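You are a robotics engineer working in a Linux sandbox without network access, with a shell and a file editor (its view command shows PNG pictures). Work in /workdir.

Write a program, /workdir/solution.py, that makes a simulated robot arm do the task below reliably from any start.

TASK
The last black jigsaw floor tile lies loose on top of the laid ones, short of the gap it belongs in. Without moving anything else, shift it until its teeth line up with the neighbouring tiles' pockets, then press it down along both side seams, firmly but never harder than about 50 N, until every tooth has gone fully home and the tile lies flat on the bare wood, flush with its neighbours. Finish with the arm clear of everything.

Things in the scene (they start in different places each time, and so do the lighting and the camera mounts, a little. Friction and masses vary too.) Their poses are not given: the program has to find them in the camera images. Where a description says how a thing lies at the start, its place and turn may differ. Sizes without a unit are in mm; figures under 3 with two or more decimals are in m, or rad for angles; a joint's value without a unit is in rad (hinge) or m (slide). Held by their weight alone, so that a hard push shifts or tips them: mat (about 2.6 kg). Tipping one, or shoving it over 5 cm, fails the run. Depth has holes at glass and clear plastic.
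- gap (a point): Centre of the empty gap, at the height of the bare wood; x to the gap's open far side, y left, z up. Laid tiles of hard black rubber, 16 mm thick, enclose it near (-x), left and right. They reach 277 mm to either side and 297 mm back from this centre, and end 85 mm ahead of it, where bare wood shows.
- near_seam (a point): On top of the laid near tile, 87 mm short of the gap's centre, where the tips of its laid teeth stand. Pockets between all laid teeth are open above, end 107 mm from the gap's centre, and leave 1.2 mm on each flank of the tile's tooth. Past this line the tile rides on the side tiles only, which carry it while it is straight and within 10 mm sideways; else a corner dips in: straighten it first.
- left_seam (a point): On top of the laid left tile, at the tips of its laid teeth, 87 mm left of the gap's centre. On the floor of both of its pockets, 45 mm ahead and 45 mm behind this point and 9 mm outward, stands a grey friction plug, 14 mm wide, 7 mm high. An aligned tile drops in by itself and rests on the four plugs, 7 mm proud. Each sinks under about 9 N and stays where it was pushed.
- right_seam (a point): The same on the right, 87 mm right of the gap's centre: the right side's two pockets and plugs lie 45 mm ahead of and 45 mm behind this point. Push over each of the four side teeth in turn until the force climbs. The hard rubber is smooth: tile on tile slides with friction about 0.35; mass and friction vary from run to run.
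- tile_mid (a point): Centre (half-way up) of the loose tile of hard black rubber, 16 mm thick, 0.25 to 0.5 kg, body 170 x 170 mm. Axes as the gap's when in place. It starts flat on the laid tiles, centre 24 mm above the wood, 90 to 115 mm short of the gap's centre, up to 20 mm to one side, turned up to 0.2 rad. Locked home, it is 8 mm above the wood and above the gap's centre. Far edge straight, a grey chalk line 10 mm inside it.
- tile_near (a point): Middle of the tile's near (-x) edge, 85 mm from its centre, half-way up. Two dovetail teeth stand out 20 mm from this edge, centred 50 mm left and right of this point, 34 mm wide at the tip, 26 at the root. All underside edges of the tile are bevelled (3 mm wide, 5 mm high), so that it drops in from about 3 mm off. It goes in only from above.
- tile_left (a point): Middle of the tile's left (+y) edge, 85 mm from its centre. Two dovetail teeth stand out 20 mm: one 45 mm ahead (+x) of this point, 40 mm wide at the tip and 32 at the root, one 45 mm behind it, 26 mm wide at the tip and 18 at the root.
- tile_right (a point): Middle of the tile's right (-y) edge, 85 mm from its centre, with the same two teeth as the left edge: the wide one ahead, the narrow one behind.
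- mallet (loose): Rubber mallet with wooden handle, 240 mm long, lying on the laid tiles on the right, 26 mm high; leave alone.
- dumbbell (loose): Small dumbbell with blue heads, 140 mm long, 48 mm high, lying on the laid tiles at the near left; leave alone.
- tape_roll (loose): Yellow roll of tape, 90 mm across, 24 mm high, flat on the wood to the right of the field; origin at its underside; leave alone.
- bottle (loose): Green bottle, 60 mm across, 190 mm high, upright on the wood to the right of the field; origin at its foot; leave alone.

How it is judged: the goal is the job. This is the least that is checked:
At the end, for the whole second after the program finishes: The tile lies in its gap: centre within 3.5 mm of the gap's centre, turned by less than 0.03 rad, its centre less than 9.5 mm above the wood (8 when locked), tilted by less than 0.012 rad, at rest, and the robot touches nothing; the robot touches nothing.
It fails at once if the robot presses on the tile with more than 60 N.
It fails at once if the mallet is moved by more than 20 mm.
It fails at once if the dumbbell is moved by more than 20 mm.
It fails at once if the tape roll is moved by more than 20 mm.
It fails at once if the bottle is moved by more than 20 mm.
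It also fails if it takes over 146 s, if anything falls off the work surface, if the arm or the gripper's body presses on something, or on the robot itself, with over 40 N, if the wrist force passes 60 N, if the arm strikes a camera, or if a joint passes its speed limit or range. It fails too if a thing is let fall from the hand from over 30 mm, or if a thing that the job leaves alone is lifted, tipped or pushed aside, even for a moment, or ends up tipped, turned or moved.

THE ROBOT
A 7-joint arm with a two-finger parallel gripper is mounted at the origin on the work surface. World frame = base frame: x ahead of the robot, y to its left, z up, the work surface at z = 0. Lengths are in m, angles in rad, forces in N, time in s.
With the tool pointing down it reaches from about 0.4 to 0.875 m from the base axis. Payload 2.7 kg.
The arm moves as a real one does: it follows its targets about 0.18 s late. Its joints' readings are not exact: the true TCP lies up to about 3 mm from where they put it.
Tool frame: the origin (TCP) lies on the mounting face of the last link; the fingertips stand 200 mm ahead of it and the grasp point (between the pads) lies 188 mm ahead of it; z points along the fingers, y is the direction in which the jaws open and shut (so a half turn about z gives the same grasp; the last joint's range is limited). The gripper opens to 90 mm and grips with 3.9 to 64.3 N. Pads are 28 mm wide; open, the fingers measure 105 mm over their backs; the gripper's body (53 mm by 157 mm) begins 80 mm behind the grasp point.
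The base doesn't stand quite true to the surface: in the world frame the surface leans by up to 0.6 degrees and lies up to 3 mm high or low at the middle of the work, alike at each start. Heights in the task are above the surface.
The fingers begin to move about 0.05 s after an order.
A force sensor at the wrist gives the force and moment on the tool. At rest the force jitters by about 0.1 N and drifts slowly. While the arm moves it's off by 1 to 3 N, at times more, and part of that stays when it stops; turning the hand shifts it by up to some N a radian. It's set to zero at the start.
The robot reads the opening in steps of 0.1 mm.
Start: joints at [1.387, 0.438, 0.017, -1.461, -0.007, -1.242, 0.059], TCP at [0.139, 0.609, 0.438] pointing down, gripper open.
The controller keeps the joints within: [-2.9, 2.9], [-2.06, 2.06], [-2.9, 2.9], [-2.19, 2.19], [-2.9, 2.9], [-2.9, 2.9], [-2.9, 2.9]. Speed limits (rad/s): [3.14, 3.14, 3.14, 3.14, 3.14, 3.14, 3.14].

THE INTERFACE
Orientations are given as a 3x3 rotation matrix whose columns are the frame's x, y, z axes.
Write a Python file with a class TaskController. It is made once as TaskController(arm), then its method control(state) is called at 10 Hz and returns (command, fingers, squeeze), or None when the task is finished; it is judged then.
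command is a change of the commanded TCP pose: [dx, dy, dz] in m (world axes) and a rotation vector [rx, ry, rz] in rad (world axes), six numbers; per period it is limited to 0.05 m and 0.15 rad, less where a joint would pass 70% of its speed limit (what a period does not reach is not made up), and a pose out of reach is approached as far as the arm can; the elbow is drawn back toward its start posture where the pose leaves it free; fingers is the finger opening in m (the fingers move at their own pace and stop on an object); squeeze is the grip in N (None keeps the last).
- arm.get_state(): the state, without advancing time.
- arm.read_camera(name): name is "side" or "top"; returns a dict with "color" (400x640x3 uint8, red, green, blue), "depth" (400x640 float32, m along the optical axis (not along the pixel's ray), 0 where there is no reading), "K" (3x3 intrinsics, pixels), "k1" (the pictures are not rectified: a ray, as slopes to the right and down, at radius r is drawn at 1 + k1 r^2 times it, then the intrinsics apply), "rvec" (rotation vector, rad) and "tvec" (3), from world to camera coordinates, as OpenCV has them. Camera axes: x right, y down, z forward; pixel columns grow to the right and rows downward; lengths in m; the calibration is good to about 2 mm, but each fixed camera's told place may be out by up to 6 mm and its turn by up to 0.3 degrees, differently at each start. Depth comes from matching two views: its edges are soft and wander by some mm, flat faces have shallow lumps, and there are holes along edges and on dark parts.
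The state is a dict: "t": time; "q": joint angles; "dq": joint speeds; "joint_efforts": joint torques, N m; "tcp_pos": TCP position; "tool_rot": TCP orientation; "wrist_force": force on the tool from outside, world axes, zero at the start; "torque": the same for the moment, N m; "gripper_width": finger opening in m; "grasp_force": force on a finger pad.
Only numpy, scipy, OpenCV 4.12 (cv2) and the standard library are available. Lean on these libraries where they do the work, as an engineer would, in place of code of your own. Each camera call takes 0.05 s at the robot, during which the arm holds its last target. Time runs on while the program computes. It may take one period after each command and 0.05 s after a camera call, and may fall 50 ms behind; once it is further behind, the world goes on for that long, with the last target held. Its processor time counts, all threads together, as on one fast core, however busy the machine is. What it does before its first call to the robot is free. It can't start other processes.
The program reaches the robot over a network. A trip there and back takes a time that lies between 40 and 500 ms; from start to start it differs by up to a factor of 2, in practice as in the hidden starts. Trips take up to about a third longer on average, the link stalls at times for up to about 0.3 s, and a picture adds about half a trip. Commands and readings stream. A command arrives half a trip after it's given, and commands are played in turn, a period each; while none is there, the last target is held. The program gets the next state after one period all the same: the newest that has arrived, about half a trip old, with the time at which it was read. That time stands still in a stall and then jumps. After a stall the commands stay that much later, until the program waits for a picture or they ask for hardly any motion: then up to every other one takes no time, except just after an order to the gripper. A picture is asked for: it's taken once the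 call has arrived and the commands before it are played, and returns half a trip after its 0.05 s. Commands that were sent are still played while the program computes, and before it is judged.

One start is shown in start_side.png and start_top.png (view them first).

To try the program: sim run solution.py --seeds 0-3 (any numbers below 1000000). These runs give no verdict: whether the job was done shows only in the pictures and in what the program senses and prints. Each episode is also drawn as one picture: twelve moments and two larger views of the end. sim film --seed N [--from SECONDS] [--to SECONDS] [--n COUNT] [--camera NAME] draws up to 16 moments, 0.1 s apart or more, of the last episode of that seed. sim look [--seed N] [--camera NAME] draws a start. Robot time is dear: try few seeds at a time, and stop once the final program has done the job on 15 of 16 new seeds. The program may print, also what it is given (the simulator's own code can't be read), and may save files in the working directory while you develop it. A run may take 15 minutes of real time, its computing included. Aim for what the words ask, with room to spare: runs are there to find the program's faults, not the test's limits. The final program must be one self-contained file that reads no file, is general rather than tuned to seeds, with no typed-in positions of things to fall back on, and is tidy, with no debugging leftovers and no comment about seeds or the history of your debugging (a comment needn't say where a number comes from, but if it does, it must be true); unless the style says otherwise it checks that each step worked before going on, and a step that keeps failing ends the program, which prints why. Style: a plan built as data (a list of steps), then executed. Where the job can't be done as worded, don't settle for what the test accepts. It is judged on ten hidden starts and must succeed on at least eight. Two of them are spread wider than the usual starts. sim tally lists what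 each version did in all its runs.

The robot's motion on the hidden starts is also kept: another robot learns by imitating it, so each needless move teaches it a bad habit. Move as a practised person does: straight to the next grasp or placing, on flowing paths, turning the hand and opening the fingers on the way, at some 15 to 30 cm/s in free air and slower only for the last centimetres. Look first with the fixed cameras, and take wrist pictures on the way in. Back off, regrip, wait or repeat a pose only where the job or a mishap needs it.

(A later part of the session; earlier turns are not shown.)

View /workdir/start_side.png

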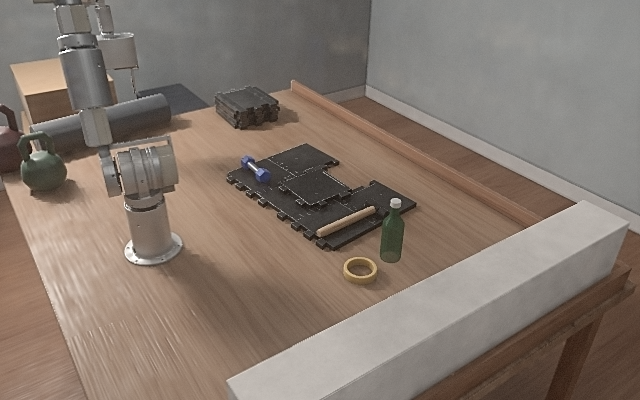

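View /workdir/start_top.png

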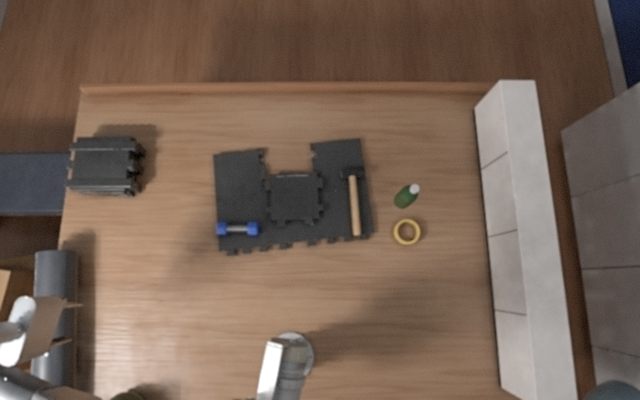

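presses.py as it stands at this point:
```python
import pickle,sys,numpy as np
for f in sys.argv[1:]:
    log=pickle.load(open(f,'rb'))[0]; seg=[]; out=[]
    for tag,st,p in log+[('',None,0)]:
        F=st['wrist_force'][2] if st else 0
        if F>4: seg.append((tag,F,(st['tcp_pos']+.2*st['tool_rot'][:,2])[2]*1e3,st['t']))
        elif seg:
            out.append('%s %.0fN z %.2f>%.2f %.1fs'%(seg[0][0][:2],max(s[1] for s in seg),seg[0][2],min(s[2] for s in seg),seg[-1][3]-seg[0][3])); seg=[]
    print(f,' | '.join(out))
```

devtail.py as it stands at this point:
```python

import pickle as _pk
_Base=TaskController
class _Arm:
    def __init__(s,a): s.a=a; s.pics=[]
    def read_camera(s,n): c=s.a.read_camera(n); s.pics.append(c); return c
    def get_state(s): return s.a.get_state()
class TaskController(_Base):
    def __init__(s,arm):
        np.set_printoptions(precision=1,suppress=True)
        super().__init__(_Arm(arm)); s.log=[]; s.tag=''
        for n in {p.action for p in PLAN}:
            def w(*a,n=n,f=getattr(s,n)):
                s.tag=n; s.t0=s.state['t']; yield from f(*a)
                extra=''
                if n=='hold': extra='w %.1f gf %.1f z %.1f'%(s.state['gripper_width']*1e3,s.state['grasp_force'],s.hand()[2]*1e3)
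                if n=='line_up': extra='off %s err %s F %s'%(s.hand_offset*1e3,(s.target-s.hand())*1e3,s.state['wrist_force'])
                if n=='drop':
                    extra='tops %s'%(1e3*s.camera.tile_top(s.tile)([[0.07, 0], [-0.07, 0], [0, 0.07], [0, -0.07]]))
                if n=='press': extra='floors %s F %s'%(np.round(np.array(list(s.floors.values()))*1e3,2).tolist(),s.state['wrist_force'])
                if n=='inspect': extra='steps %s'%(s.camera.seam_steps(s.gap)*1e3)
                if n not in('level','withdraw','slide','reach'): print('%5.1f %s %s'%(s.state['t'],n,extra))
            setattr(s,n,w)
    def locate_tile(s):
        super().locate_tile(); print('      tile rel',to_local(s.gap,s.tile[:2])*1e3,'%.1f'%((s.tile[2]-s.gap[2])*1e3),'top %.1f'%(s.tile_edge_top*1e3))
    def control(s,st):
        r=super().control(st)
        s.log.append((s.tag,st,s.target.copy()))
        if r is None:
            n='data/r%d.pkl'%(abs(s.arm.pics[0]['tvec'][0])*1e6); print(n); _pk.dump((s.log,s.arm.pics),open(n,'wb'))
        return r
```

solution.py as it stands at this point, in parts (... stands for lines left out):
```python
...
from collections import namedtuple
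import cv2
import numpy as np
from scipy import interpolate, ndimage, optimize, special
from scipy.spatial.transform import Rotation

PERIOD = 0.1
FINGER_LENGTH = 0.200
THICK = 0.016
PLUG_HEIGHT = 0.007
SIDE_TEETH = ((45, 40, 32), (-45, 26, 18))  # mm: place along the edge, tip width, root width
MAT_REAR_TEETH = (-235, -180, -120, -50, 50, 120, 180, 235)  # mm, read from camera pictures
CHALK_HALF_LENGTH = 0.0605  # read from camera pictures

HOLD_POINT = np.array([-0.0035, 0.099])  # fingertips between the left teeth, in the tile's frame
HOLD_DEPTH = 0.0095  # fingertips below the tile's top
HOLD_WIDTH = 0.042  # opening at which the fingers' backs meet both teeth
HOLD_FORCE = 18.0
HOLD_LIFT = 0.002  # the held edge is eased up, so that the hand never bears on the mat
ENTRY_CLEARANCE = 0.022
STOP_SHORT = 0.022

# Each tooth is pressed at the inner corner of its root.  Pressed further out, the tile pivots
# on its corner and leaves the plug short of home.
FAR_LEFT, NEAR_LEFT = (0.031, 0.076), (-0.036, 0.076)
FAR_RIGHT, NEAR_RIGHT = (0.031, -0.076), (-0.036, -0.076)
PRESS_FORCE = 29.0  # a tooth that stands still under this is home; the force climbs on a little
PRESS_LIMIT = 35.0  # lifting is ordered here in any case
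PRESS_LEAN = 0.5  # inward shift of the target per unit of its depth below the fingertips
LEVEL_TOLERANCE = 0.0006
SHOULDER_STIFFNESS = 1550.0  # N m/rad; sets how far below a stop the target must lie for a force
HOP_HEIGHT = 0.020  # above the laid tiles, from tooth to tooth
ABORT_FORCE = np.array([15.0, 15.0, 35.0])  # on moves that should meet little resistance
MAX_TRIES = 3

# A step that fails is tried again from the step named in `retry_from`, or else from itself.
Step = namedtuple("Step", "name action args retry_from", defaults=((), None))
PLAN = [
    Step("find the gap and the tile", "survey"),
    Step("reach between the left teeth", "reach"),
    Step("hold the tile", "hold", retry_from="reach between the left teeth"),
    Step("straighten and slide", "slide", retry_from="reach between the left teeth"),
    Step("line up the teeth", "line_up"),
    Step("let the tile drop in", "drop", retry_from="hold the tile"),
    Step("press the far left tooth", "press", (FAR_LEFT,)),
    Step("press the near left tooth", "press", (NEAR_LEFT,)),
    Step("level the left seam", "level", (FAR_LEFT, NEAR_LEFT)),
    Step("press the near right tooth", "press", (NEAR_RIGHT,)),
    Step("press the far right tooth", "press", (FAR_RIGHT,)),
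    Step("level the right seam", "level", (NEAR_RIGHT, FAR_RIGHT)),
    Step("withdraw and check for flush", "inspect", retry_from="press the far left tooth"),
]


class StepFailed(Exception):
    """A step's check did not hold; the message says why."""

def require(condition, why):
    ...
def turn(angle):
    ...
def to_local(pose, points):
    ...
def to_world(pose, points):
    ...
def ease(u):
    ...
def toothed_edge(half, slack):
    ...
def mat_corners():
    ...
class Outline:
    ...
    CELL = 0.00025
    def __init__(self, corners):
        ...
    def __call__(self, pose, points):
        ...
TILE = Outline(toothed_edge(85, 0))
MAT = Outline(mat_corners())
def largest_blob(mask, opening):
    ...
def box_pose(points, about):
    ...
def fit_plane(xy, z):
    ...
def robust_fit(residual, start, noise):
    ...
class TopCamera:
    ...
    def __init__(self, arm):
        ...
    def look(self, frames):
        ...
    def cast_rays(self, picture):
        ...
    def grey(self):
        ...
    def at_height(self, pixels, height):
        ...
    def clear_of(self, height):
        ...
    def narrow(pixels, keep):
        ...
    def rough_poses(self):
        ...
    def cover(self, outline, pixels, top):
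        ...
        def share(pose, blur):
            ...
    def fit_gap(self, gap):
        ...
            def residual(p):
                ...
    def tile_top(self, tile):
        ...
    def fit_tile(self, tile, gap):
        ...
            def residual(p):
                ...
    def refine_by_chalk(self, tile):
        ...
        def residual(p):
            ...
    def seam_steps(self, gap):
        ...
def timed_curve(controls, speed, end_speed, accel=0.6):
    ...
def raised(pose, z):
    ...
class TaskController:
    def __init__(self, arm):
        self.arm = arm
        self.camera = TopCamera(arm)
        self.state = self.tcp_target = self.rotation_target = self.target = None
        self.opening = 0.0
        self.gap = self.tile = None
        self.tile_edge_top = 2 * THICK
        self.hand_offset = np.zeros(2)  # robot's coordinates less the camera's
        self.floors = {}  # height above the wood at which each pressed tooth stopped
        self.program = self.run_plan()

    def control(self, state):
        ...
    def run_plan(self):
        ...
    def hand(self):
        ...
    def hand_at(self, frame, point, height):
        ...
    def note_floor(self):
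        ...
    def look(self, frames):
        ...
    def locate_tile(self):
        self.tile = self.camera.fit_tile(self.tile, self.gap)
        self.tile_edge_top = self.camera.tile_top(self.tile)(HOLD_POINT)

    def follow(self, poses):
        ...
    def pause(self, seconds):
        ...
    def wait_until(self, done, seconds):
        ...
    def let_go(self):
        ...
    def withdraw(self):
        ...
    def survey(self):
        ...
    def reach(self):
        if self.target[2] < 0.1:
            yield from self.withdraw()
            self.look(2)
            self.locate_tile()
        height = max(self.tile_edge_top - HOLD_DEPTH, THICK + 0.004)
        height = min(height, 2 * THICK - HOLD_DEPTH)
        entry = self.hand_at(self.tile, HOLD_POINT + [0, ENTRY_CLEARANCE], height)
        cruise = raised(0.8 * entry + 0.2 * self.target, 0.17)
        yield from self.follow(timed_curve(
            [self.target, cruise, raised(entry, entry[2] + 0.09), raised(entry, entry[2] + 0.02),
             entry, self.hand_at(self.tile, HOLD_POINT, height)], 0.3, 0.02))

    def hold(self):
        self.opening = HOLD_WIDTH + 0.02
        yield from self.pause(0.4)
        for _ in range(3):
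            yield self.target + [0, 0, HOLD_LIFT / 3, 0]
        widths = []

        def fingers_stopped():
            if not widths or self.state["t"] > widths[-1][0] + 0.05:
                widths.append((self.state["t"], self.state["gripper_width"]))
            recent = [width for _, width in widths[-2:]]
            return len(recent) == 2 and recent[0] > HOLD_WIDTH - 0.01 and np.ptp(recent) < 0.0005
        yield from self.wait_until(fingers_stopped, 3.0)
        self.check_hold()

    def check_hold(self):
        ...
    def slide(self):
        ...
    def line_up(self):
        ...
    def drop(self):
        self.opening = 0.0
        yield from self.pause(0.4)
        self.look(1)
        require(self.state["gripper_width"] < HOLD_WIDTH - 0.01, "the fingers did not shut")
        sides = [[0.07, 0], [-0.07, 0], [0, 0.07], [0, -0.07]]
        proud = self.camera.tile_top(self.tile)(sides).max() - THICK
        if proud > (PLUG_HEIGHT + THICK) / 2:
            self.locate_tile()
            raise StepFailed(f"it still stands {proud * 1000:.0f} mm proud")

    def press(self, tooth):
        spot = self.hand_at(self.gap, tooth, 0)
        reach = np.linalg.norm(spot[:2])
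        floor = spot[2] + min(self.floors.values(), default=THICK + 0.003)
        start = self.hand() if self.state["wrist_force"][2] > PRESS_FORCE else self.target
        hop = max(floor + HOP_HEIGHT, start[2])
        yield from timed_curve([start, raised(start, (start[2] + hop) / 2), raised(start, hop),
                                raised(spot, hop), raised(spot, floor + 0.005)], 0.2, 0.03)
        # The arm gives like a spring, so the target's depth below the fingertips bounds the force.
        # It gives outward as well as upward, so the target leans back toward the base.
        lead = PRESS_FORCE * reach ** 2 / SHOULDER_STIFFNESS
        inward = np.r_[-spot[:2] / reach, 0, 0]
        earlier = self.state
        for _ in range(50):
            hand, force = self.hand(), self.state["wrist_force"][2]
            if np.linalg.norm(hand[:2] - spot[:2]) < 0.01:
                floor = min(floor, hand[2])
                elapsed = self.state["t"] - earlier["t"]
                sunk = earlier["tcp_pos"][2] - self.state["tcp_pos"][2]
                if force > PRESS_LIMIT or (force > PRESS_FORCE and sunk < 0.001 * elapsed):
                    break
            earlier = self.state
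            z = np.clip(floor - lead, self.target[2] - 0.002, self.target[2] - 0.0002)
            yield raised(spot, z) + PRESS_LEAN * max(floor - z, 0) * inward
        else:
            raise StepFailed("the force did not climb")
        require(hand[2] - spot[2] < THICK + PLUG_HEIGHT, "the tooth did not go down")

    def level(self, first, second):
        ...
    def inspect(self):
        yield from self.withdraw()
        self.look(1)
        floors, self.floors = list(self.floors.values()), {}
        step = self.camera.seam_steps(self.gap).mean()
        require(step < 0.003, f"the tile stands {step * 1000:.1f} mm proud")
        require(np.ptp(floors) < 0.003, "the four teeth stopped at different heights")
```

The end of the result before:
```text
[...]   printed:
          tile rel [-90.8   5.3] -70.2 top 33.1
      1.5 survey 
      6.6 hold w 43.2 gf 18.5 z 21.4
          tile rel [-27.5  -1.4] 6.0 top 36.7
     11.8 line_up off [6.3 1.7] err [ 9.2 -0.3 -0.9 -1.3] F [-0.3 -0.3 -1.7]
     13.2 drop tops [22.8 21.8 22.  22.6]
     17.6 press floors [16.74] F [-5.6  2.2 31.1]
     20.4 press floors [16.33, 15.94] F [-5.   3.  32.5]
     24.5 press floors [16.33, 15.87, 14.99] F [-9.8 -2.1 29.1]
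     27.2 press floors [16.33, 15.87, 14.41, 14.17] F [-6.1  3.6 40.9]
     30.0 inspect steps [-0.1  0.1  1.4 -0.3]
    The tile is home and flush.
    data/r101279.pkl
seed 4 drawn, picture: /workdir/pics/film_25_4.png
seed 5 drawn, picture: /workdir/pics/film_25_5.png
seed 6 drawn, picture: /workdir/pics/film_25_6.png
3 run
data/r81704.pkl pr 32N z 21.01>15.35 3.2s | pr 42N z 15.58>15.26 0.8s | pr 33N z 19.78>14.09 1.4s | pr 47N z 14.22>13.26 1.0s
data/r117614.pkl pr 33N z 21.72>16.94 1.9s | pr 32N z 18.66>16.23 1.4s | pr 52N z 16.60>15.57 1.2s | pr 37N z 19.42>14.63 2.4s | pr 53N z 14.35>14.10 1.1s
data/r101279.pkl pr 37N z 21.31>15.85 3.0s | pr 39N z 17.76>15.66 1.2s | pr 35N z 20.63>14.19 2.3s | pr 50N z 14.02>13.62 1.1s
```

```bash
cd /workdir; python3 - <<'E'
import pickle,numpy as np
np.set_printoptions(precision=1,suppress=True,linewidth=170,floatmode='fixed')
for f,rng in(('data/r117614.pkl',[(158,186),(228,262)]),('data/r81704.pkl',[(95,135)])):
  log=pickle.load(open(f,'rb'))[0]
  for a,b in rng:
    for i,(tag,st,p) in list(enumerate(log))[a:b]:
        R=st['tool_rot']; tip=st['tcp_pos']+.2*R[:,2]
        print(i,'%.2f'%st['t'],'cmd',p[:3]*1e3,'tip',tip*1e3,'F',st['wrist_force'],'e',st['joint_efforts'][[1,3,5]],'q',st['q'][[1,2,3,5]]*1e3)
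    print()
E
```

```text
158 20.50 cmd [701.7 109.7  16.8] tip [658.0 115.8  40.8] F [-0.7 -0.7  1.1] e [-16.9  16.1  -1.5] q [  700.0    12.4 -1534.3  -899.4]
159 20.62 cmd [701.2 109.6  14.8] tip [673.7 114.0  41.7] F [ 0.5 -0.1  0.6] e [-22.7  15.0  -1.5] q [  721.2    18.5 -1489.7  -921.1]
160 20.72 cmd [700.2 109.5  12.8] tip [684.7 112.5  40.5] F [-0.0 -0.7  0.3] e [-23.2  14.5  -1.5] q [  739.3    23.1 -1457.5  -935.4]
161 20.80 cmd [699.2 109.3  10.8] tip [691.7 111.5  37.9] F [ 0.1 -0.6  0.9] e [-24.3  14.0  -1.4] q [  753.4    27.4 -1436.7  -943.6]
162 20.86 cmd [698.2 109.2   8.8] tip [695.2 111.2  35.2] F [ 0.3 -0.1 -0.1] e [-25.4  14.1  -1.4] q [  762.6    30.5 -1425.9  -946.9]
163 20.96 cmd [697.2 109.0   6.8] tip [699.0 110.8  30.0] F [ 0.2  0.3 -0.0] e [-26.9  14.1  -1.3] q [  775.7    34.3 -1414.1  -948.6]
164 21.07 cmd [697.0 109.0   6.4] tip [700.1 110.2  25.2] F [-0.0  0.1  0.0] e [-27.5  14.5  -0.3] q [  785.0    36.5 -1409.0  -948.6]
165 21.17 cmd [696.9 108.9   6.2] tip [699.7 109.8  22.2] F [-0.5  0.1  0.1] e [-26.6  14.7   1.4] q [  789.7    37.5 -1408.1  -948.6]
166 21.23 cmd [696.8 108.9   6.0] tip [700.0 109.8  20.7] F [-0.0  0.0  0.2] e [-26.1  14.4   1.4] q [  791.7    37.9 -1408.1  -946.3]
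167 21.33 cmd [696.7 108.9   5.8] tip [701.2 110.0  18.9] F [-0.2  0.1 -0.1] e [-26.1  12.6   1.4] q [  794.2    38.3 -1408.1  -941.2]
168 21.45 cmd [696.6 108.9   5.6] tip [702.6 110.3  17.4] F [0.2 0.2 0.2] e [-26.3   7.5   1.4] q [  796.4    38.5 -1408.1  -935.4]
169 21.55 cmd [696.5 108.9   5.4] tip [703.5 110.4  16.6] F [-1.4  0.3  6.8] e [-24.0   3.0   2.0] q [  797.3    38.5 -1408.6  -931.2]
170 21.60 cmd [696.4 108.9   5.2] tip [703.5 110.4  16.2] F [-1.6  0.7  9.8] e [-22.5   2.0   1.9] q [  797.2    38.5 -1409.8  -928.9]
171 21.66 cmd [696.3 108.9   5.0] tip [703.5 110.4  16.0] F [-2.9  1.2 20.2] e [-21.3   0.2   2.4] q [  797.0    38.5 -1411.1  -926.8]
172 21.76 cmd [696.2 108.8   4.8] tip [703.5 110.4  15.8] F [-6.3  1.5 33.6] e [-19.3  -2.9   3.5] q [  796.7    38.4 -1412.2  -925.0]
173 21.98 cmd [703.5 110.4  18.5] tip [703.5 110.4  15.6] F [-10.4   2.6  49.3] e [-18.0  -6.0   4.9] q [  796.4    38.4 -1413.4  -923.1]
174 22.12 cmd [703.5 110.4  26.4] tip [703.5 110.4  15.6] F [-10.6   2.6  49.1] e [-16.5  -6.1   5.0] q [  796.2    38.4 -1413.8  -922.5]
175 22.22 cmd [703.5 110.4  30.7] tip [703.5 110.4  15.6] F [-10.4   2.5  49.8] e [-16.2  -6.1   5.0] q [  795.9    38.4 -1414.4  -921.7]
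176 22.32 cmd [701.3 106.6  32.5] tip [703.5 110.4  15.6] F [-10.6   2.3  50.6] e [-15.8  -6.3   5.0] q [  795.7    38.4 -1414.7  -921.2]
177 22.41 cmd [696.0  97.5  33.8] tip [703.5 110.4  15.6] F [-10.6   2.5  51.1] e [-15.4  -6.5   5.0] q [  795.6    38.4 -1415.0  -920.9]
178 22.51 cmd [687.7  83.4  34.7] tip [703.5 110.4  15.6] F [-11.0   3.7  51.8] e [-14.9  -6.6   5.0] q [  795.5    38.5 -1415.3  -920.5]
179 22.62 cmd [677.8  66.5  35.2] tip [703.5 110.4  15.6] F [-11.2   3.6  52.4] e [-14.4  -6.8   5.1] q [  795.4    38.5 -1415.6  -920.0]
180 22.72 cmd [667.9  49.5  35.4] tip [703.5 110.4  15.6] F [-10.3   3.3  48.2] e [-17.7   3.0   2.6] q [  795.2    38.5 -1415.7  -919.8]
181 22.80 cmd [658.0  32.6  35.5] tip [703.5 110.4  16.0] F [-2.7  0.4 12.2] e [-30.5  11.7  -0.7] q [  795.9    39.3 -1413.2  -924.3]
182 22.89 cmd [648.1  15.6  35.0] tip [702.2 110.5  17.3] F [ 0.4 -0.6  0.3] e [-48.1  15.3  -1.5] q [  796.1    41.4 -1408.8  -935.9]
183 22.99 cmd [638.9  -0.1  34.0] tip [700.9 110.4  20.0] F [-0.1  0.2 -0.2] e [-55.8  14.4  -1.4] q [  794.6    42.6 -1403.7  -950.2]
184 23.07 cmd [632.0 -12.0  32.5] tip [701.1 109.4  24.4] F [-0.6  0.0 -0.5] e [-54.4  11.1  -1.3] q [  789.0    42.8 -1402.7  -956.1]
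185 23.18 cmd [626.9 -20.7  30.7] tip [702.5 106.0  31.3] F [1.3 0.8 0.3] e [-53.2   0.2  -0.4] q [  778.1    42.8 -1404.9  -956.9]

228 27.48 cmd [685.3 -41.4  21.6] tip [616.9 -35.7  22.0] F [ 0.0 -0.1 -0.5] e [-44.8  15.0  -1.4] q [  659.1    -4.1 -1673.0  -817.1]
229 27.57 cmd [685.5 -41.4  19.3] tip [621.0 -35.7  27.5] F [-1.2  0.2  0.3] e [-39.0  16.7  -1.4] q [  656.4    -4.2 -1660.8  -829.5]
230 27.68 cmd [685.5 -41.4  17.3] tip [631.0 -36.6  35.2] F [-1.0 -0.5  1.3] e [-12.5  17.5  -1.5] q [  657.1    -4.1 -1636.1  -845.9]
231 27.78 cmd [685.5 -41.4  15.3] tip [644.0 -38.7  39.6] F [-0.1 -0.5  1.1] e [-16.5  15.9  -1.5] q [  668.5    -3.7 -1601.0  -864.2]
232 27.87 cmd [685.0 -41.4  13.3] tip [655.0 -40.0  40.2] F [-0.0 -0.8  1.3] e [-20.7  15.0  -1.5] q [  683.6    -0.2 -1569.7  -879.4]
233 27.97 cmd [684.0 -41.4  11.3] tip [666.5 -41.0  39.3] F [ 0.2  0.4 -0.0] e [-22.2  14.3  -1.5] q [  701.9     4.7 -1536.2  -894.3]
234 28.11 cmd [683.0 -41.3   9.3] tip [677.9 -41.2  34.6] F [ 0.5  0.8 -0.0] e [-23.8  13.8  -1.4] q [  725.6    13.1 -1502.4  -907.0]
235 28.20 cmd [682.0 -41.2   7.3] tip [682.0 -41.0  30.0] F [-0.0  0.4 -0.5] e [-25.4  13.7  -1.4] q [  738.5    17.7 -1489.8  -909.4]
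236 28.30 cmd [681.1 -41.2   5.4] tip [683.8 -41.1  25.2] F [ 0.1 -0.6  0.2] e [-26.4  14.0  -0.6] q [  748.7    20.7 -1483.2  -909.4]
237 28.40 cmd [681.0 -41.2   5.2] tip [683.7 -41.2  21.7] F [ 0.3 -0.3  0.5] e [-25.8  14.4   0.9] q [  754.6    22.2 -1481.4  -909.4]
238 28.48 cmd [680.9 -41.2   5.0] tip [683.5 -41.3  19.8] F [ 0.1  0.0 -0.2] e [-25.9  14.5   1.5] q [  757.3    22.9 -1481.2  -908.3]
239 28.57 cmd [680.8 -41.2   4.8] tip [684.4 -41.2  18.6] F [-0.2 -0.1  0.2] e [-24.7  14.3   1.4] q [  759.1    23.4 -1481.2  -904.5]
240 28.72 cmd [680.7 -41.2   4.6] tip [685.6 -41.2  17.1] F [-0.1 -0.6  0.3] e [-24.5  12.1   1.4] q [  761.3    23.9 -1481.2  -899.4]
241 28.81 cmd [680.6 -41.2   4.4] tip [686.5 -41.1  15.9] F [ 0.2  0.2 -0.1] e [-25.0   8.3   1.4] q [  763.0    24.1 -1481.2  -895.4]
242 28.91 cmd [680.5 -41.1   4.2] tip [687.8 -41.1  14.9] F [0.6 0.3 0.3] e [-24.8   3.1   1.4] q [  764.4    24.1 -1481.3  -890.5]
243 29.00 cmd [680.4 -41.1   4.0] tip [687.8 -41.1  14.3] F [-1.9  1.8 18.8] e [-21.0  -0.2   2.1] q [  764.4    24.1 -1483.1  -887.2]
244 29.07 cmd [680.3 -41.1   3.8] tip [687.8 -41.1  14.3] F [-4.1  2.5 28.6] e [-19.4  -2.3   2.9] q [  764.2    24.1 -1483.8  -886.2]
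245 29.17 cmd [680.3 -41.1   6.6] tip [687.8 -41.2  14.2] F [-7.4  3.5 43.3] e [-17.4  -5.1   4.0] q [  763.9    24.0 -1484.7  -884.7]
246 29.32 cmd [680.3 -40.8  14.9] tip [687.8 -41.2  14.1] F [-9.7  3.7 51.2] e [-15.5  -6.7   4.8] q [  763.7    24.0 -1485.3  -883.7]
247 29.40 cmd [680.1 -39.3  28.7] tip [687.8 -41.2  14.1] F [-9.5  5.2 50.5] e [-15.2  -6.3   4.8] q [  763.3    24.0 -1485.9  -882.9]
248 29.47 cmd [679.7 -34.9  47.6] tip [687.8 -41.2  14.1] F [-9.5  5.1 50.8] e [-15.0  -6.4   4.8] q [  763.2    24.0 -1486.2  -882.4]
249 29.57 cmd [678.7 -25.3  70.1] tip [687.8 -41.2  14.1] F [-9.8  5.1 51.2] e [-14.6  -6.6   4.8] q [  763.1    24.0 -1486.5  -882.0]
250 29.60 cmd [677.3 -10.5  91.0] tip [687.8 -41.2  14.1] F [-9.8  5.1 51.5] e [-14.5  -6.7   4.8] q [  763.0    24.0 -1486.6  -881.9]
251 29.68 cmd [675.3   9.1 109.1] tip [687.8 -41.2  14.1] F [-9.8  5.2 52.0] e [-14.2  -6.8   4.9] q [  762.9    24.0 -1486.8  -881.6]
252 29.77 cmd [673.0  31.7 123.5] tip [687.8 -41.2  14.1] F [-10.1   5.0  52.7] e [-13.7  -6.9   4.9] q [  762.8    24.0 -1487.0  -881.2]
253 30.01 cmd [670.6  56.1 134.6] tip [687.8 -41.2  14.1] F [-8.7  4.6 49.3] e [-16.1  -6.5   4.4] q [  762.5    24.0 -1487.7  -880.2]
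254 30.11 cmd [668.0  81.6 143.0] tip [687.8 -41.2  14.3] F [-2.0  2.9 29.2] e [-29.3  -3.9   2.1] q [  761.9    24.1 -1488.5  -879.4]
255 30.20 cmd [665.4 107.6 149.2] tip [687.2 -41.2  14.6] F [ 2.0 -0.3  0.6] e [-51.1   2.3  -2.3] q [  760.6    24.1 -1490.0  -879.2]
256 30.27 cmd [662.7 134.0 153.7] tip [682.8 -40.9  17.1] F [-0.5  0.3 -1.4] e [-61.3   6.8  -1.6] q [  755.9    24.5 -1492.1  -892.5]
257 30.38 cmd [660.0 160.7 156.7] tip [678.1 -40.0  29.8] F [ 0.4  0.8 -1.8] e [-57.6  14.2  -1.7] q [  737.2    25.5 -1492.1  -920.1]
258 30.48 cmd [657.5 185.4 158.5] tip [675.3 -35.0  49.4] F [ 0.8  0.1 -0.8] e [-51.2  16.3  -1.6] q [  710.1    25.4 -1488.8  -953.2]
259 30.57 cmd [655.6 204.7 159.3] tip [675.1 -24.8  71.2] F [ 0.5 -1.1  1.2] e [-48.3  15.1  -1.6] q [  682.7    25.5 -1479.9  -987.1]
260 30.70 cmd [654.2 218.5 159.5] tip [674.0  -3.7  95.7] F [-0.5  0.3  0.2] e [-46.6  15.5  -1.7] q [  652.0    28.1 -1469.1 -1027.0]
261 30.81 cmd [653.4 226.7 159.6] tip [672.4  19.9 113.7] F [ 0.3 -1.1  2.7] e [-44.6  15.2  -1.6] q [  630.2    30.8 -1459.9 -1056.6]

95 12.60 cmd [737.5 -14.8  19.5] tip [725.4  -3.7  44.2] F [0.3 0.1 0.7] e [-22.4  14.6  -1.4] q [  785.6    41.0 -1354.5  -993.4]
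96 12.69 cmd [737.0 -14.8  17.5] tip [731.0  -8.7  40.9] F [ 0.3 -0.4 -0.1] e [-26.1  14.4  -1.4] q [  799.9    43.8 -1335.1 -1000.9]
97 12.79 cmd [736.0 -14.8  15.5] tip [734.6 -12.2  35.5] F [ 0.6 -0.5  0.7] e [-28.2  14.4  -1.4] q [  813.8    46.1 -1321.9 -1003.5]
98 12.92 cmd [735.0 -14.7  13.5] tip [735.8 -14.0  29.2] F [ 0.3 -0.4 -0.5] e [-29.0  14.9   0.1] q [  825.6    47.9 -1315.3 -1003.5]
99 13.01 cmd [734.0 -14.7  11.5] tip [735.3 -14.3  26.0] F [-0.8 -0.5  0.1] e [-28.4  15.1   1.7] q [  830.4    48.7 -1314.5 -1003.4]
100 13.11 cmd [733.0 -14.7   9.5] tip [736.3 -14.2  23.8] F [ 0.2  0.0 -0.6] e [-27.6  14.4   1.4] q [  833.4    49.2 -1314.5  -998.2]
101 13.21 cmd [732.4 -14.7   8.3] tip [737.4 -14.1  22.2] F [ 0.0 -0.1 -0.6] e [-27.5  12.6   1.4] q [  835.6    49.6 -1314.5  -993.6]
102 13.31 cmd [732.3 -14.7   8.1] tip [738.3 -14.2  21.0] F [-2.6  0.2  6.0] e [-26.3   8.5   2.2] q [  837.2    49.8 -1314.4  -990.0]
103 13.40 cmd [732.2 -14.7   7.9] tip [738.9 -14.2  21.0] F [-3.5 -0.3  7.6] e [-23.0   3.8   2.8] q [  837.2    49.7 -1314.4  -988.0]
104 13.49 cmd [732.1 -14.7   7.7] tip [739.5 -14.2  20.6] F [-4.0  0.7 13.0] e [-21.6   2.5   2.9] q [  837.1    49.8 -1315.7  -984.1]
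105 13.57 cmd [732.0 -14.7   7.5] tip [739.7 -14.1  19.9] F [-3.7  1.0 15.1] e [-20.5   1.8   2.7] q [  837.0    49.8 -1317.8  -980.0]
106 13.70 cmd [732.0 -14.7   7.3] tip [740.1 -14.0  18.5] F [-1.5  1.0 16.0] e [-18.6   0.4   2.0] q [  837.0    49.7 -1321.9  -971.8]
107 13.78 cmd [732.2 -14.7   7.1] tip [740.2 -14.0  17.8] F [-0.4  0.8 16.5] e [-17.9  -0.0   1.7] q [  836.9    49.7 -1323.9  -967.9]
108 13.90 cmd [732.4 -14.7   6.9] tip [740.3 -14.0  17.3] F [-0.8  2.2 20.6] e [-17.7  -1.2   1.8] q [  836.9    49.8 -1325.6  -964.9]
109 13.99 cmd [732.3 -14.7   6.7] tip [740.3 -14.0  17.2] F [-1.2  2.1 21.9] e [-17.6  -1.6   2.0] q [  836.8    49.8 -1325.8  -964.5]
110 14.09 cmd [732.3 -14.7   6.5] tip [740.3 -13.9  17.0] F [-1.4  2.0 22.4] e [-17.5  -1.7   2.0] q [  836.8    49.8 -1326.3  -963.8]
111 14.20 cmd [732.3 -14.7   6.3] tip [740.3 -13.9  16.9] F [-1.3  3.1 22.6] e [-17.4  -1.8   2.0] q [  836.8    49.8 -1326.7  -963.2]
112 14.30 cmd [732.2 -14.7   6.1] tip [740.2 -14.0  16.8] F [-1.3  3.4 22.8] e [-16.9  -1.8   2.0] q [  836.8    49.8 -1327.1  -962.7]
113 14.37 cmd [732.1 -14.7   5.9] tip [740.2 -13.9  16.7] F [-1.9  2.0 22.7] e [-16.1  -1.5   2.0] q [  836.8    50.3 -1327.2  -962.7]
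114 14.47 cmd [732.0 -14.7   5.7] tip [740.2 -13.9  16.7] F [-2.4  1.7 22.8] e [-15.0  -1.1   2.0] q [  836.8    50.6 -1327.2  -962.8]
115 14.57 cmd [731.9 -14.7   5.5] tip [740.2 -13.9  16.7] F [-2.8  1.7 22.9] e [-14.5  -1.2   2.1] q [  836.8    50.7 -1327.2  -962.8]
116 14.71 cmd [731.9 -14.7   5.3] tip [740.2 -13.9  16.7] F [-3.1  1.5 23.0] e [-14.0  -1.5   2.3] q [  836.8    50.9 -1327.2  -962.8]
117 14.81 cmd [731.8 -14.7   5.1] tip [740.2 -13.9  16.7] F [-3.5  1.3 23.0] e [-13.7  -1.7   2.5] q [  836.8    51.0 -1327.2  -962.8]
118 14.89 cmd [731.7 -14.7   4.9] tip [740.2 -13.9  16.7] F [-2.9  1.1 23.4] e [-13.4  -1.4   2.6] q [  836.8    51.1 -1327.3  -962.8]
119 15.01 cmd [731.7 -14.7   4.7] tip [740.2 -13.9  16.5] F [-2.7  1.3 23.5] e [-13.2  -1.3   2.4] q [  836.8    51.3 -1328.0  -962.0]
120 15.12 cmd [731.7 -14.7   4.5] tip [740.1 -13.9  16.3] F [-3.0  1.9 23.7] e [-13.0  -1.4   2.5] q [  836.8    51.7 -1328.4  -961.5]
121 15.21 cmd [731.6 -14.7   4.3] tip [740.1 -13.9  16.2] F [-3.1  1.9 24.2] e [-12.9  -1.5   2.5] q [  836.8    52.0 -1328.7  -961.1]
122 15.26 cmd [731.5 -14.7   4.1] tip [740.1 -13.9  16.1] F [-3.2  1.9 24.5] e [-12.9  -1.6   2.5] q [  836.8    52.0 -1328.9  -960.9]
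123 15.41 cmd [731.5 -14.7   3.9] tip [740.0 -13.9  16.0] F [-3.2  1.9 25.4] e [-12.7  -1.9   2.5] q [  836.7    52.2 -1329.3  -960.3]
124 15.51 cmd [731.5 -14.7   3.7] tip [740.0 -13.9  15.9] F [-3.3  1.9 25.9] e [-12.4  -2.0   2.6] q [  836.7    52.3 -1329.6  -959.9]
125 15.60 cmd [731.4 -14.7   3.5] tip [740.0 -13.9  15.8] F [-3.5  2.1 26.3] e [-11.9  -2.1   2.6] q [  836.7    52.3 -1329.7  -959.8]
126 15.70 cmd [731.3 -14.7   3.3] tip [739.9 -13.9  15.8] F [-3.8  1.8 27.1] e [-11.3  -2.2   2.7] q [  836.7    52.5 -1329.9  -959.6]
127 15.82 cmd [731.3 -14.7   3.1] tip [739.9 -13.8  15.7] F [-4.0  1.9 28.1] e [-10.9  -2.3   2.8] q [  836.7    52.6 -1330.1  -959.3]
128 15.91 cmd [731.2 -14.7   2.9] tip [739.9 -13.9  15.7] F [-4.4  2.5 28.6] e [-10.6  -2.4   2.9] q [  836.7    52.8 -1330.3  -959.1]
129 16.02 cmd [739.9 -13.8  18.5] tip [739.9 -13.8  15.6] F [-4.5  2.3 29.1] e [-10.4  -2.4   3.0] q [  836.7    52.9 -1330.4  -959.0]
130 16.07 cmd [739.9 -13.8  26.5] tip [739.9 -13.8  15.6] F [-4.6  2.4 29.4] e [-10.2  -2.5   3.0] q [  836.7    52.9 -1330.5  -958.9]
131 16.14 cmd [739.8 -13.8  31.4] tip [739.9 -13.8  15.6] F [-4.8  2.4 29.8] e [-10.0  -2.5   3.1] q [  836.7    53.0 -1330.6  -958.8]
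132 16.32 cmd [735.0 -13.6  34.0] tip [739.8 -13.8  15.4] F [-5.1  2.3 30.8] e [-9.6 -2.7  3.2] q [  836.6    53.1 -1331.0  -958.3]
133 16.40 cmd [723.8 -13.2  35.4] tip [739.8 -13.8  15.4] F [-5.2  2.4 31.4] e [-9.4 -2.8  3.2] q [  836.6    53.1 -1331.2  -958.1]
134 16.51 cmd [707.5 -12.5  35.9] tip [739.8 -13.8  15.3] F [-5.7  2.0 31.8] e [-12.4   6.9   0.9] q [  836.6    53.3 -1331.3  -958.0]
```

```bash
cd /workdir; python3 - <<'E'
s=open('solution.py').read()
s=s.replace('''        # It gives outward as well as upward, so the target leans back toward the base.
        lead = PRESS_FORCE * reach ** 2 / SHOULDER_STIFFNESS
        inward = np.r_[-spot[:2] / reach, 0, 0]
''','''        # Readings come late: go briskly to a safe depth, then creep, slower as the force climbs.
        lead = FIRST_PUSH * (spot[:2] @ spot[:2]) / SHOULDER_STIFFNESS
''').replace("        reach = np.linalg.norm(spot[:2])\n","")
s=s.replace('''            z = np.clip(floor - lead, self.target[2] - 0.002, self.target[2] - 0.0002)
            yield raised(spot, z) + PRESS_LEAN * max(floor - z, 0) * inward
''','''            creep = np.interp(force, [20, PRESS_FORCE], [0.003, 0.0015])
            speed = np.clip((self.target[2] - floor + lead) / PERIOD, creep, 0.02)
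            yield raised(spot, self.target[2] - speed * PERIOD)
''').replace("for _ in range(50):","for _ in range(60):").replace("default=THICK + 0.003","default=THICK + 0.002")
s=s.replace("PRESS_LEAN = 0.5  # inward shift of the target per unit of its depth below the fingertips\nLEVEL_TOLERANCE = 0.0006\nSHOULDER_STIFFNESS = 1550.0  # N m/rad; sets how far below a stop the target must lie for a force\n","SHOULDER_STIFFNESS = 1700.0  # N m/rad; sets how far below a stop the target must lie for a force\nLEVEL_TOLERANCE = 0.0006\n")
s=s.replace("PRESS_FORCE = 29.0","FIRST_PUSH = 18.0  # aimed at before any force is felt\nPRESS_FORCE = 29.0")
s=s.replace('''    Step("press the far left tooth", "press", (FAR_LEFT,)),
    Step("press the near left tooth", "press", (NEAR_LEFT,)),
    Step("level the left seam", "level", (FAR_LEFT, NEAR_LEFT)),''','''    Step("press the near left tooth", "press", (NEAR_LEFT,)),
    Step("press the far left tooth", "press", (FAR_LEFT,)),
    Step("level the left seam", "level", (NEAR_LEFT, FAR_LEFT)),''').replace('retry_from="press the far left tooth"','retry_from="press the near left tooth"')
open('solution.py','w').write(s)
E
cat solution.py audit.py devtail.py > dev.py; sim run dev.py --seeds 4-4; cat solution.py devtail.py > dev.py; sim run dev.py --seeds 7-9;  python3 presses.py $(ls -tr data/r*.pkl|tail -4)
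```

```text
seed 4: ran (53.99 s, 0.27 s of it while the program computed)
  peaks (forces smoothed over 0.04 s; joint_speed as a share of its limit): {'wrist_N': 41.7, 'joint_speed': 0.19}
  printed:
          tile rel [-100.9   -4.9] -124.5 top 32.8
      1.7 survey 
      6.7 hold w 43.3 gf 17.9 z 22.7
          tile rel [-27.5  -4.2] 1.6 top 34.5
     11.9 line_up off [6.2 4. ] err [ 9.3 -0.5 -0.9 -0.5] F [-0.2 -0.2 -1.2]
     13.1 drop tops [23.5 22.5 21.  25. ]
     16.8 press floors [17.27] F [-8.3  0.8 29.3]
     20.6 press floors [17.04, 17.01] F [-12.4  -0.   31.4]
     25.1 press floors [17.04, 16.91, 16.02] F [-8.1  5.1 30.4]
     28.7 press floors [17.04, 16.91, 15.94, 16.02] F [-11.7   2.4  32.1]
     31.5 inspect steps [-0.3  0.9  0.7  0.3]
     36.1 press floors [] F [-12.1   2.3  31.9]
     39.9 press floors [16.13] F [-7.   1.1 29.6]
     43.4 press floors [16.08, 16.05] F [-8.1  4.5 29.1]
     46.9 press floors [16.08, 15.99] F [-12.6   3.1  29.7]
     50.1 press floors [16.08, 15.99] F [-10.4   3.6  29. ]
    The tile is home and flush.
    data/r117614.pkl
seed 4 drawn, picture: /workdir/pics/film_26_4.png
1 run
seed 7: ran (31.03 s, 0.25 s of it while the program computed)
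  peaks (forces smoothed over 0.04 s; joint_speed as a share of its limit): {'wrist_N': 38.59, 'joint_speed': 0.24}
  printed:
          tile rel [-107.2   14.8] 117.6 top 31.6
      1.2 survey 
      6.0 hold w 43.3 gf 18.4 z 22.3
          tile rel [-25.8  -2.5] 17.1 top 34.2
     10.5 line_up off [5.8 2.7] err [ 5.1 -0.5 -0.9 -1.6] F [-0.4 -0.3 -1.1]
     11.8 drop tops [22.8 22.3 20.9 24.3]
     15.8 press floors [16.13] F [-7.8  9.2 29.7]
     19.4 press floors [15.98, 15.4] F [-13.5   1.2  29.6]
     23.6 press floors [15.98, 15.36, 14.8] F [-7.5  5.1 30. ]
     27.1 press floors [15.98, 15.36, 14.74, 14.44] F [-11.8   3.7  33.7]
     29.6 inspect steps [1.  1.3 2.  2.8]
    The tile is home and flush.
    data/r122504.pkl
seed 8: ran (30.22 s, 0.23 s of it while the program computed)
  peaks (forces smoothed over 0.04 s; joint_speed as a share of its limit): {'wrist_N': 38.35, 'joint_speed': 0.23}
  printed:
          tile rel [-93.2  -3.6] -49.5 top 31.3
      1.1 survey 
      5.9 hold w 43.2 gf 18.4 z 23.0
          tile rel [-23.9  -4.8] 1.0 top 34.8
     10.4 line_up off [1.7 5.4] err [ 5.6  0.5 -0.9 -0.1] F [-0.   0.6 -1.3]
     11.6 drop tops [23.9 21.2 22.5 22.6]
     15.2 press floors [16.68] F [-9.3  2.7 29.7]
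     18.7 press floors [16.49, 16.08] F [-12.5  -0.6  31.3]
     22.8 press floors [16.49, 16.05, 15.36] F [-8.   3.3 31.6]
     26.2 press floors [16.49, 16.05, 15.23, 15.2] F [-11.    1.8  31.4]
     28.8 inspect steps [-1.5  1.  -2.7 -1.3]
    The tile is home and flush.
    data/r111998.pkl
seed 9: ran (31.07 s, 0.24 s of it while the program computed)
  peaks (forces smoothed over 0.04 s; joint_speed as a share of its limit): {'wrist_N': 40.15, 'joint_speed': 0.26}
  printed:
          tile rel [-98.   18.7] 170.4 top 30.6
      1.4 survey 
      6.0 hold w 43.3 gf 18.1 z 22.1
          tile rel [-19.   -1.1] -42.7 top 34.3
     10.5 line_up off [-7.2  1. ] err [ 5.8  0.2 -0.8  8. ] F [-1.3 -0.2 -2.7]
     11.7 drop tops [23.1 21.1 21.7 22.5]
     15.6 press floors [16.51] F [-8.7  4.2 30.2]
     19.3 press floors [16.35, 16.09] F [-12.1  -0.6  29.8]
     23.5 press floors [16.35, 16.05, 15.32] F [-8.5  3.4 29.6]
     26.9 press floors [16.35, 16.05, 15.26, 15.2] F [-11.5   1.5  30.3]
     29.6 inspect steps [-0.9  2.9 -2.2 -1.6]
    The tile is home and flush.
    data/r61520.pkl
seed 7 drawn, picture: /workdir/pics/film_29_7.png
seed 8 drawn, picture: /workdir/pics/film_29_8.png
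seed 9 drawn, picture: /workdir/pics/film_29_9.png
3 run
data/r117614.pkl pr 35N z 21.48>16.27 2.4s | pr 39N z 16.96>15.71 2.4s | pr 39N z 20.32>14.61 2.5s | pr 39N z 14.46>14.20 2.2s | pr 38N z 14.96>14.75 2.2s | pr 38N z 15.48>15.31 1.9s | pr 39N z 14.86>14.66 1.4s | pr 36N z 14.29>14.13 1.8s | pr 35N z 14.09>13.94 1.8s
data/r61520.pkl sl 14N z 22.06>21.91 0.9s | pr 35N z 21.02>16.53 2.6s | pr 32N z 17.64>15.99 2.3s | pr 38N z 20.93>14.72 2.4s | pr 33N z 14.60>14.40 1.9s
data/r111998.pkl pr 34N z 21.91>17.09 2.3s | pr 33N z 18.35>16.35 2.0s | pr 37N z 20.36>15.04 2.0s | pr 35N z 14.85>14.68 2.0s
data/r122504.pkl sl 10N z 22.32>22.27 0.1s | pr 34N z 21.62>16.25 2.8s | pr 33N z 17.34>15.55 2.2s | pr 37N z 20.58>14.41 2.2s | pr 35N z 14.19>14.03 2.0s
```

```bash
cd /workdir; python3 - <<'E'
s=open('solution.py').read()
s=s.replace("HOLD_FORCE = 18.0","HOLD_FORCE = 13.0").replace("step < 0.003,","step < PLUG_HEIGHT / 2,")
s=s.replace('''        height = max(self.tile_edge_top - HOLD_DEPTH, THICK + 0.004)
        height = min(height, 2 * THICK - HOLD_DEPTH)
        entry = self.hand_at(self.tile, HOLD_POINT + [0, ENTRY_CLEARANCE], height)''','''        entry = self.hand_at(self.tile, HOLD_POINT + [0, ENTRY_CLEARANCE], self.hold_height)''').replace("self.hand_at(self.tile, HOLD_POINT, height)]","self.hand_at(self.tile, HOLD_POINT, self.hold_height)]")
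s=s.replace("self.tile_edge_top = 2 * THICK","self.hold_height = HOLD_HEIGHT")
s=s.replace('''        self.tile_edge_top = self.camera.tile_top(self.tile)(HOLD_POINT)
''','''        sunk = self.camera.tile_top(self.tile)([0, 0.07]) < DROPPED_TOP
        self.hold_height = HOLD_HEIGHT_SUNK if sunk else HOLD_HEIGHT
''')
s=s.replace("HOLD_DEPTH = 0.0095  # fingertips below the tile's top\n","HOLD_HEIGHT = 0.0225  # fingertips above the wood\nHOLD_HEIGHT_SUNK = 0.0185  # the same if the left edge has already dropped in\n")
s=s.replace("PLUG_HEIGHT = 0.007\n","PLUG_HEIGHT = 0.007\nDROPPED_TOP = THICK + (PLUG_HEIGHT + THICK) / 2  # between lying on the plugs and on the tiles\n")
s=s.replace('''        proud = self.camera.tile_top(self.tile)(sides).max() - THICK
        if proud > (PLUG_HEIGHT + THICK) / 2:
            self.locate_tile()
            raise StepFailed(f"it still stands {proud * 1000:.0f} mm proud")''','''        top = self.camera.tile_top(self.tile)(sides).max()
        if top > DROPPED_TOP:
            self.locate_tile()
            raise StepFailed(f"it still stands {(top - THICK) * 1000:.0f} mm proud")''')
s=s.replace('''        yield from self.pause(0.4)
        for _ in range(3):
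            yield self.target + [0, 0, HOLD_LIFT / 3, 0]
''','''        z = self.hand_at(self.tile, HOLD_POINT, self.hold_height)[2]
        for t in np.arange(1, 8) * PERIOD:
            yield raised(self.target, z + HOLD_LIFT * ease((t - 0.4) / 0.3))
''')
open('solution.py','w').write(s)
d=open('devtail.py').read().replace(",'top %.1f'%(s.tile_edge_top*1e3)",",s.hold_height")
open('devtail.py','w').write(d)
E
cat > inj.py <<'E'

_B0=TaskController
class TaskController(_B0):
    n=0; m=0
    def line_up(s):
        s.n+=1; g=s.gap.copy()
        if s.n==1: s.gap=np.r_[to_world(g,ERR[:2]),g[2]+ERR[2]]
        try: yield from super().line_up()
        finally: s.gap=g
    def reach(s):
        s.m+=1
        if s.m==1: s.hand_offset=np.array(OFF)
        yield from super().reach()
        s.hand_offset=np.zeros(2) if s.m==1 and MISS else s.hand_offset
E
(cat solution.py inj.py; echo "ERR=[0,.007,0];OFF=[0,.03];MISS=1"; cat devtail.py) > dev.py; sim run dev.py --seeds 10-10
(cat solution.py inj.py; echo "ERR=[-.002,-.0025,0];OFF=[.008,-.009];MISS=0"; cat devtail.py) > dev.py; sim run dev.py --seeds 11-11
(cat solution.py inj.py; echo "ERR=[.003,0,.04];OFF=[-.008,.008];MISS=0"; cat devtail.py) > dev.py; sim run dev.py --seeds 12-12;  python3 presses.py $(ls -tr data/r*.pkl|tail -3)
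```

```text
seed 10: ran (42.63 s, 0.44 s of it while the program computed)
  peaks (forces smoothed over 0.04 s; joint_speed as a share of its limit): {'wrist_N': 37.52, 'joint_speed': 0.24}
  printed:
          tile rel [-101.8  -14.6] 136.8 0.0225
      1.2 survey 
    Could not hold the tile: the fingers stand at 62 mm, not against both teeth.
          tile rel [-102.4  -14.4] 135.9 0.0225
     13.6 hold w 43.3 gf 13.2 z 23.3
          tile rel [-23.3  -7.4] 8.0 0.0225
     18.1 line_up off [2.2 0.7] err [ 5.5 -0.1 -0.8 -0.8] F [-0.7 -0.2 -1.9]
          tile rel [0.4 5.4] -8.4 0.0225
    Could not let the tile drop in: it still stands 18 mm proud.
     20.4 hold w 43.0 gf 13.0 z 24.1
          tile rel [1.1 5.1] -10.2 0.0225
     22.4 line_up off [0.1 3. ] err [-1.7 -4.  -0.6 10.3] F [ 1.9 -0.4 -1.8]
     23.7 drop tops [23.5 21.5 22.7 22.3]
     27.2 press floors [16.76] F [-8.9  1.2 29.2]
     30.9 press floors [16.62, 16.52] F [-9.8  1.  30.1]
     35.0 press floors [16.62, 16.47, 16.38] F [-7.9  4.5 29.5]
     38.6 press floors [16.62, 16.47, 16.11, 16.16] F [-10.8   3.4  31.1]
     41.1 inspect steps [0.2 0.1 1.7 0.3]
    The tile is home and flush.
    data/r107941.pkl
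seed 10 drawn, picture: /workdir/pics/film_30_10.png
1 run
seed 11: ran (28.93 s, 0.26 s of it while the program computed)
  peaks (forces smoothed over 0.04 s; joint_speed as a share of its limit): {'wrist_N': 37.49, 'joint_speed': 0.2}
  printed:
          tile rel [-109.5   16.9] -157.2 0.0225
      0.9 survey 
      5.9 hold w 43.0 gf 13.4 z 22.4
          tile rel [-19.2  -6.4] -5.6 0.0225
     10.2 line_up off [7.7 0.4] err [ 3.5 -0.3 -0.9  0.4] F [-0.4 -0.3 -1.2]
     11.2 drop tops [22.4 23.7 22.7 23.4]
     14.3 press floors [17.68] F [-8.6  4.3 29.9]
     17.8 press floors [17.54, 17.52] F [-10.1   1.5  31.7]
     21.9 press floors [17.54, 17.49, 16.38] F [-7.2  4.8 30.3]
     25.1 press floors [17.54, 17.49, 16.33, 16.52] F [-9.2  3.3 29.2]
     27.5 inspect steps [1.3 0.3 1.2 2.5]
    The tile is home and flush.
    data/r67233.pkl
seed 11 drawn, picture: /workdir/pics/film_31_11.png
1 run
seed 12: ran (30.7 s, 0.23 s of it while the program computed)
  peaks (forces smoothed over 0.04 s; joint_speed as a share of its limit): {'wrist_N': 37.65, 'joint_speed': 0.19}
  printed:
          tile rel [-106.  -10.] -150.7 0.0225
      1.2 survey 
      6.1 hold w 43.1 gf 12.9 z 24.3
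          tile rel [-28.9   4.5] 27.6 0.0225
     10.8 line_up off [2.6 4.8] err [ 7.2 -2.  -1.  -2.6] F [-0.7  2.  -0.5]
     12.0 drop tops [23.2 21.5 21.5 23.2]
     15.8 press floors [15.75] F [-10.2   1.9  29.4]
     19.5 press floors [15.58, 15.17] F [-13.5  -0.   29.3]
     23.4 press floors [15.58, 15.1, 15.5] F [-8.5  4.7 29.7]
     26.7 press floors [15.58, 15.1, 15.26, 15.0] F [-10.3   1.9  29.1]
     29.1 inspect steps [-1.4 -1.1 -2.1  0.5]
    The tile is home and flush.
    data/r91342.pkl
seed 12 drawn, picture: /workdir/pics/film_32_12.png
1 run
data/r107941.pkl pr 32N z 20.63>15.81 2.2s | pr 32N z 17.08>15.18 2.2s | pr 33N z 18.93>14.06 2.2s | pr 33N z 13.77>13.62 2.1s
data/r67233.pkl pr 34N z 21.70>16.11 2.1s | pr 34N z 17.36>15.51 1.9s | pr 36N z 20.08>14.43 2.2s | pr 35N z 14.23>14.03 1.8s
data/r91342.pkl pr 35N z 21.37>16.23 2.6s | pr 35N z 17.77>15.57 2.2s | pr 35N z 19.95>14.73 2.0s | pr 36N z 14.64>14.22 1.8s
```

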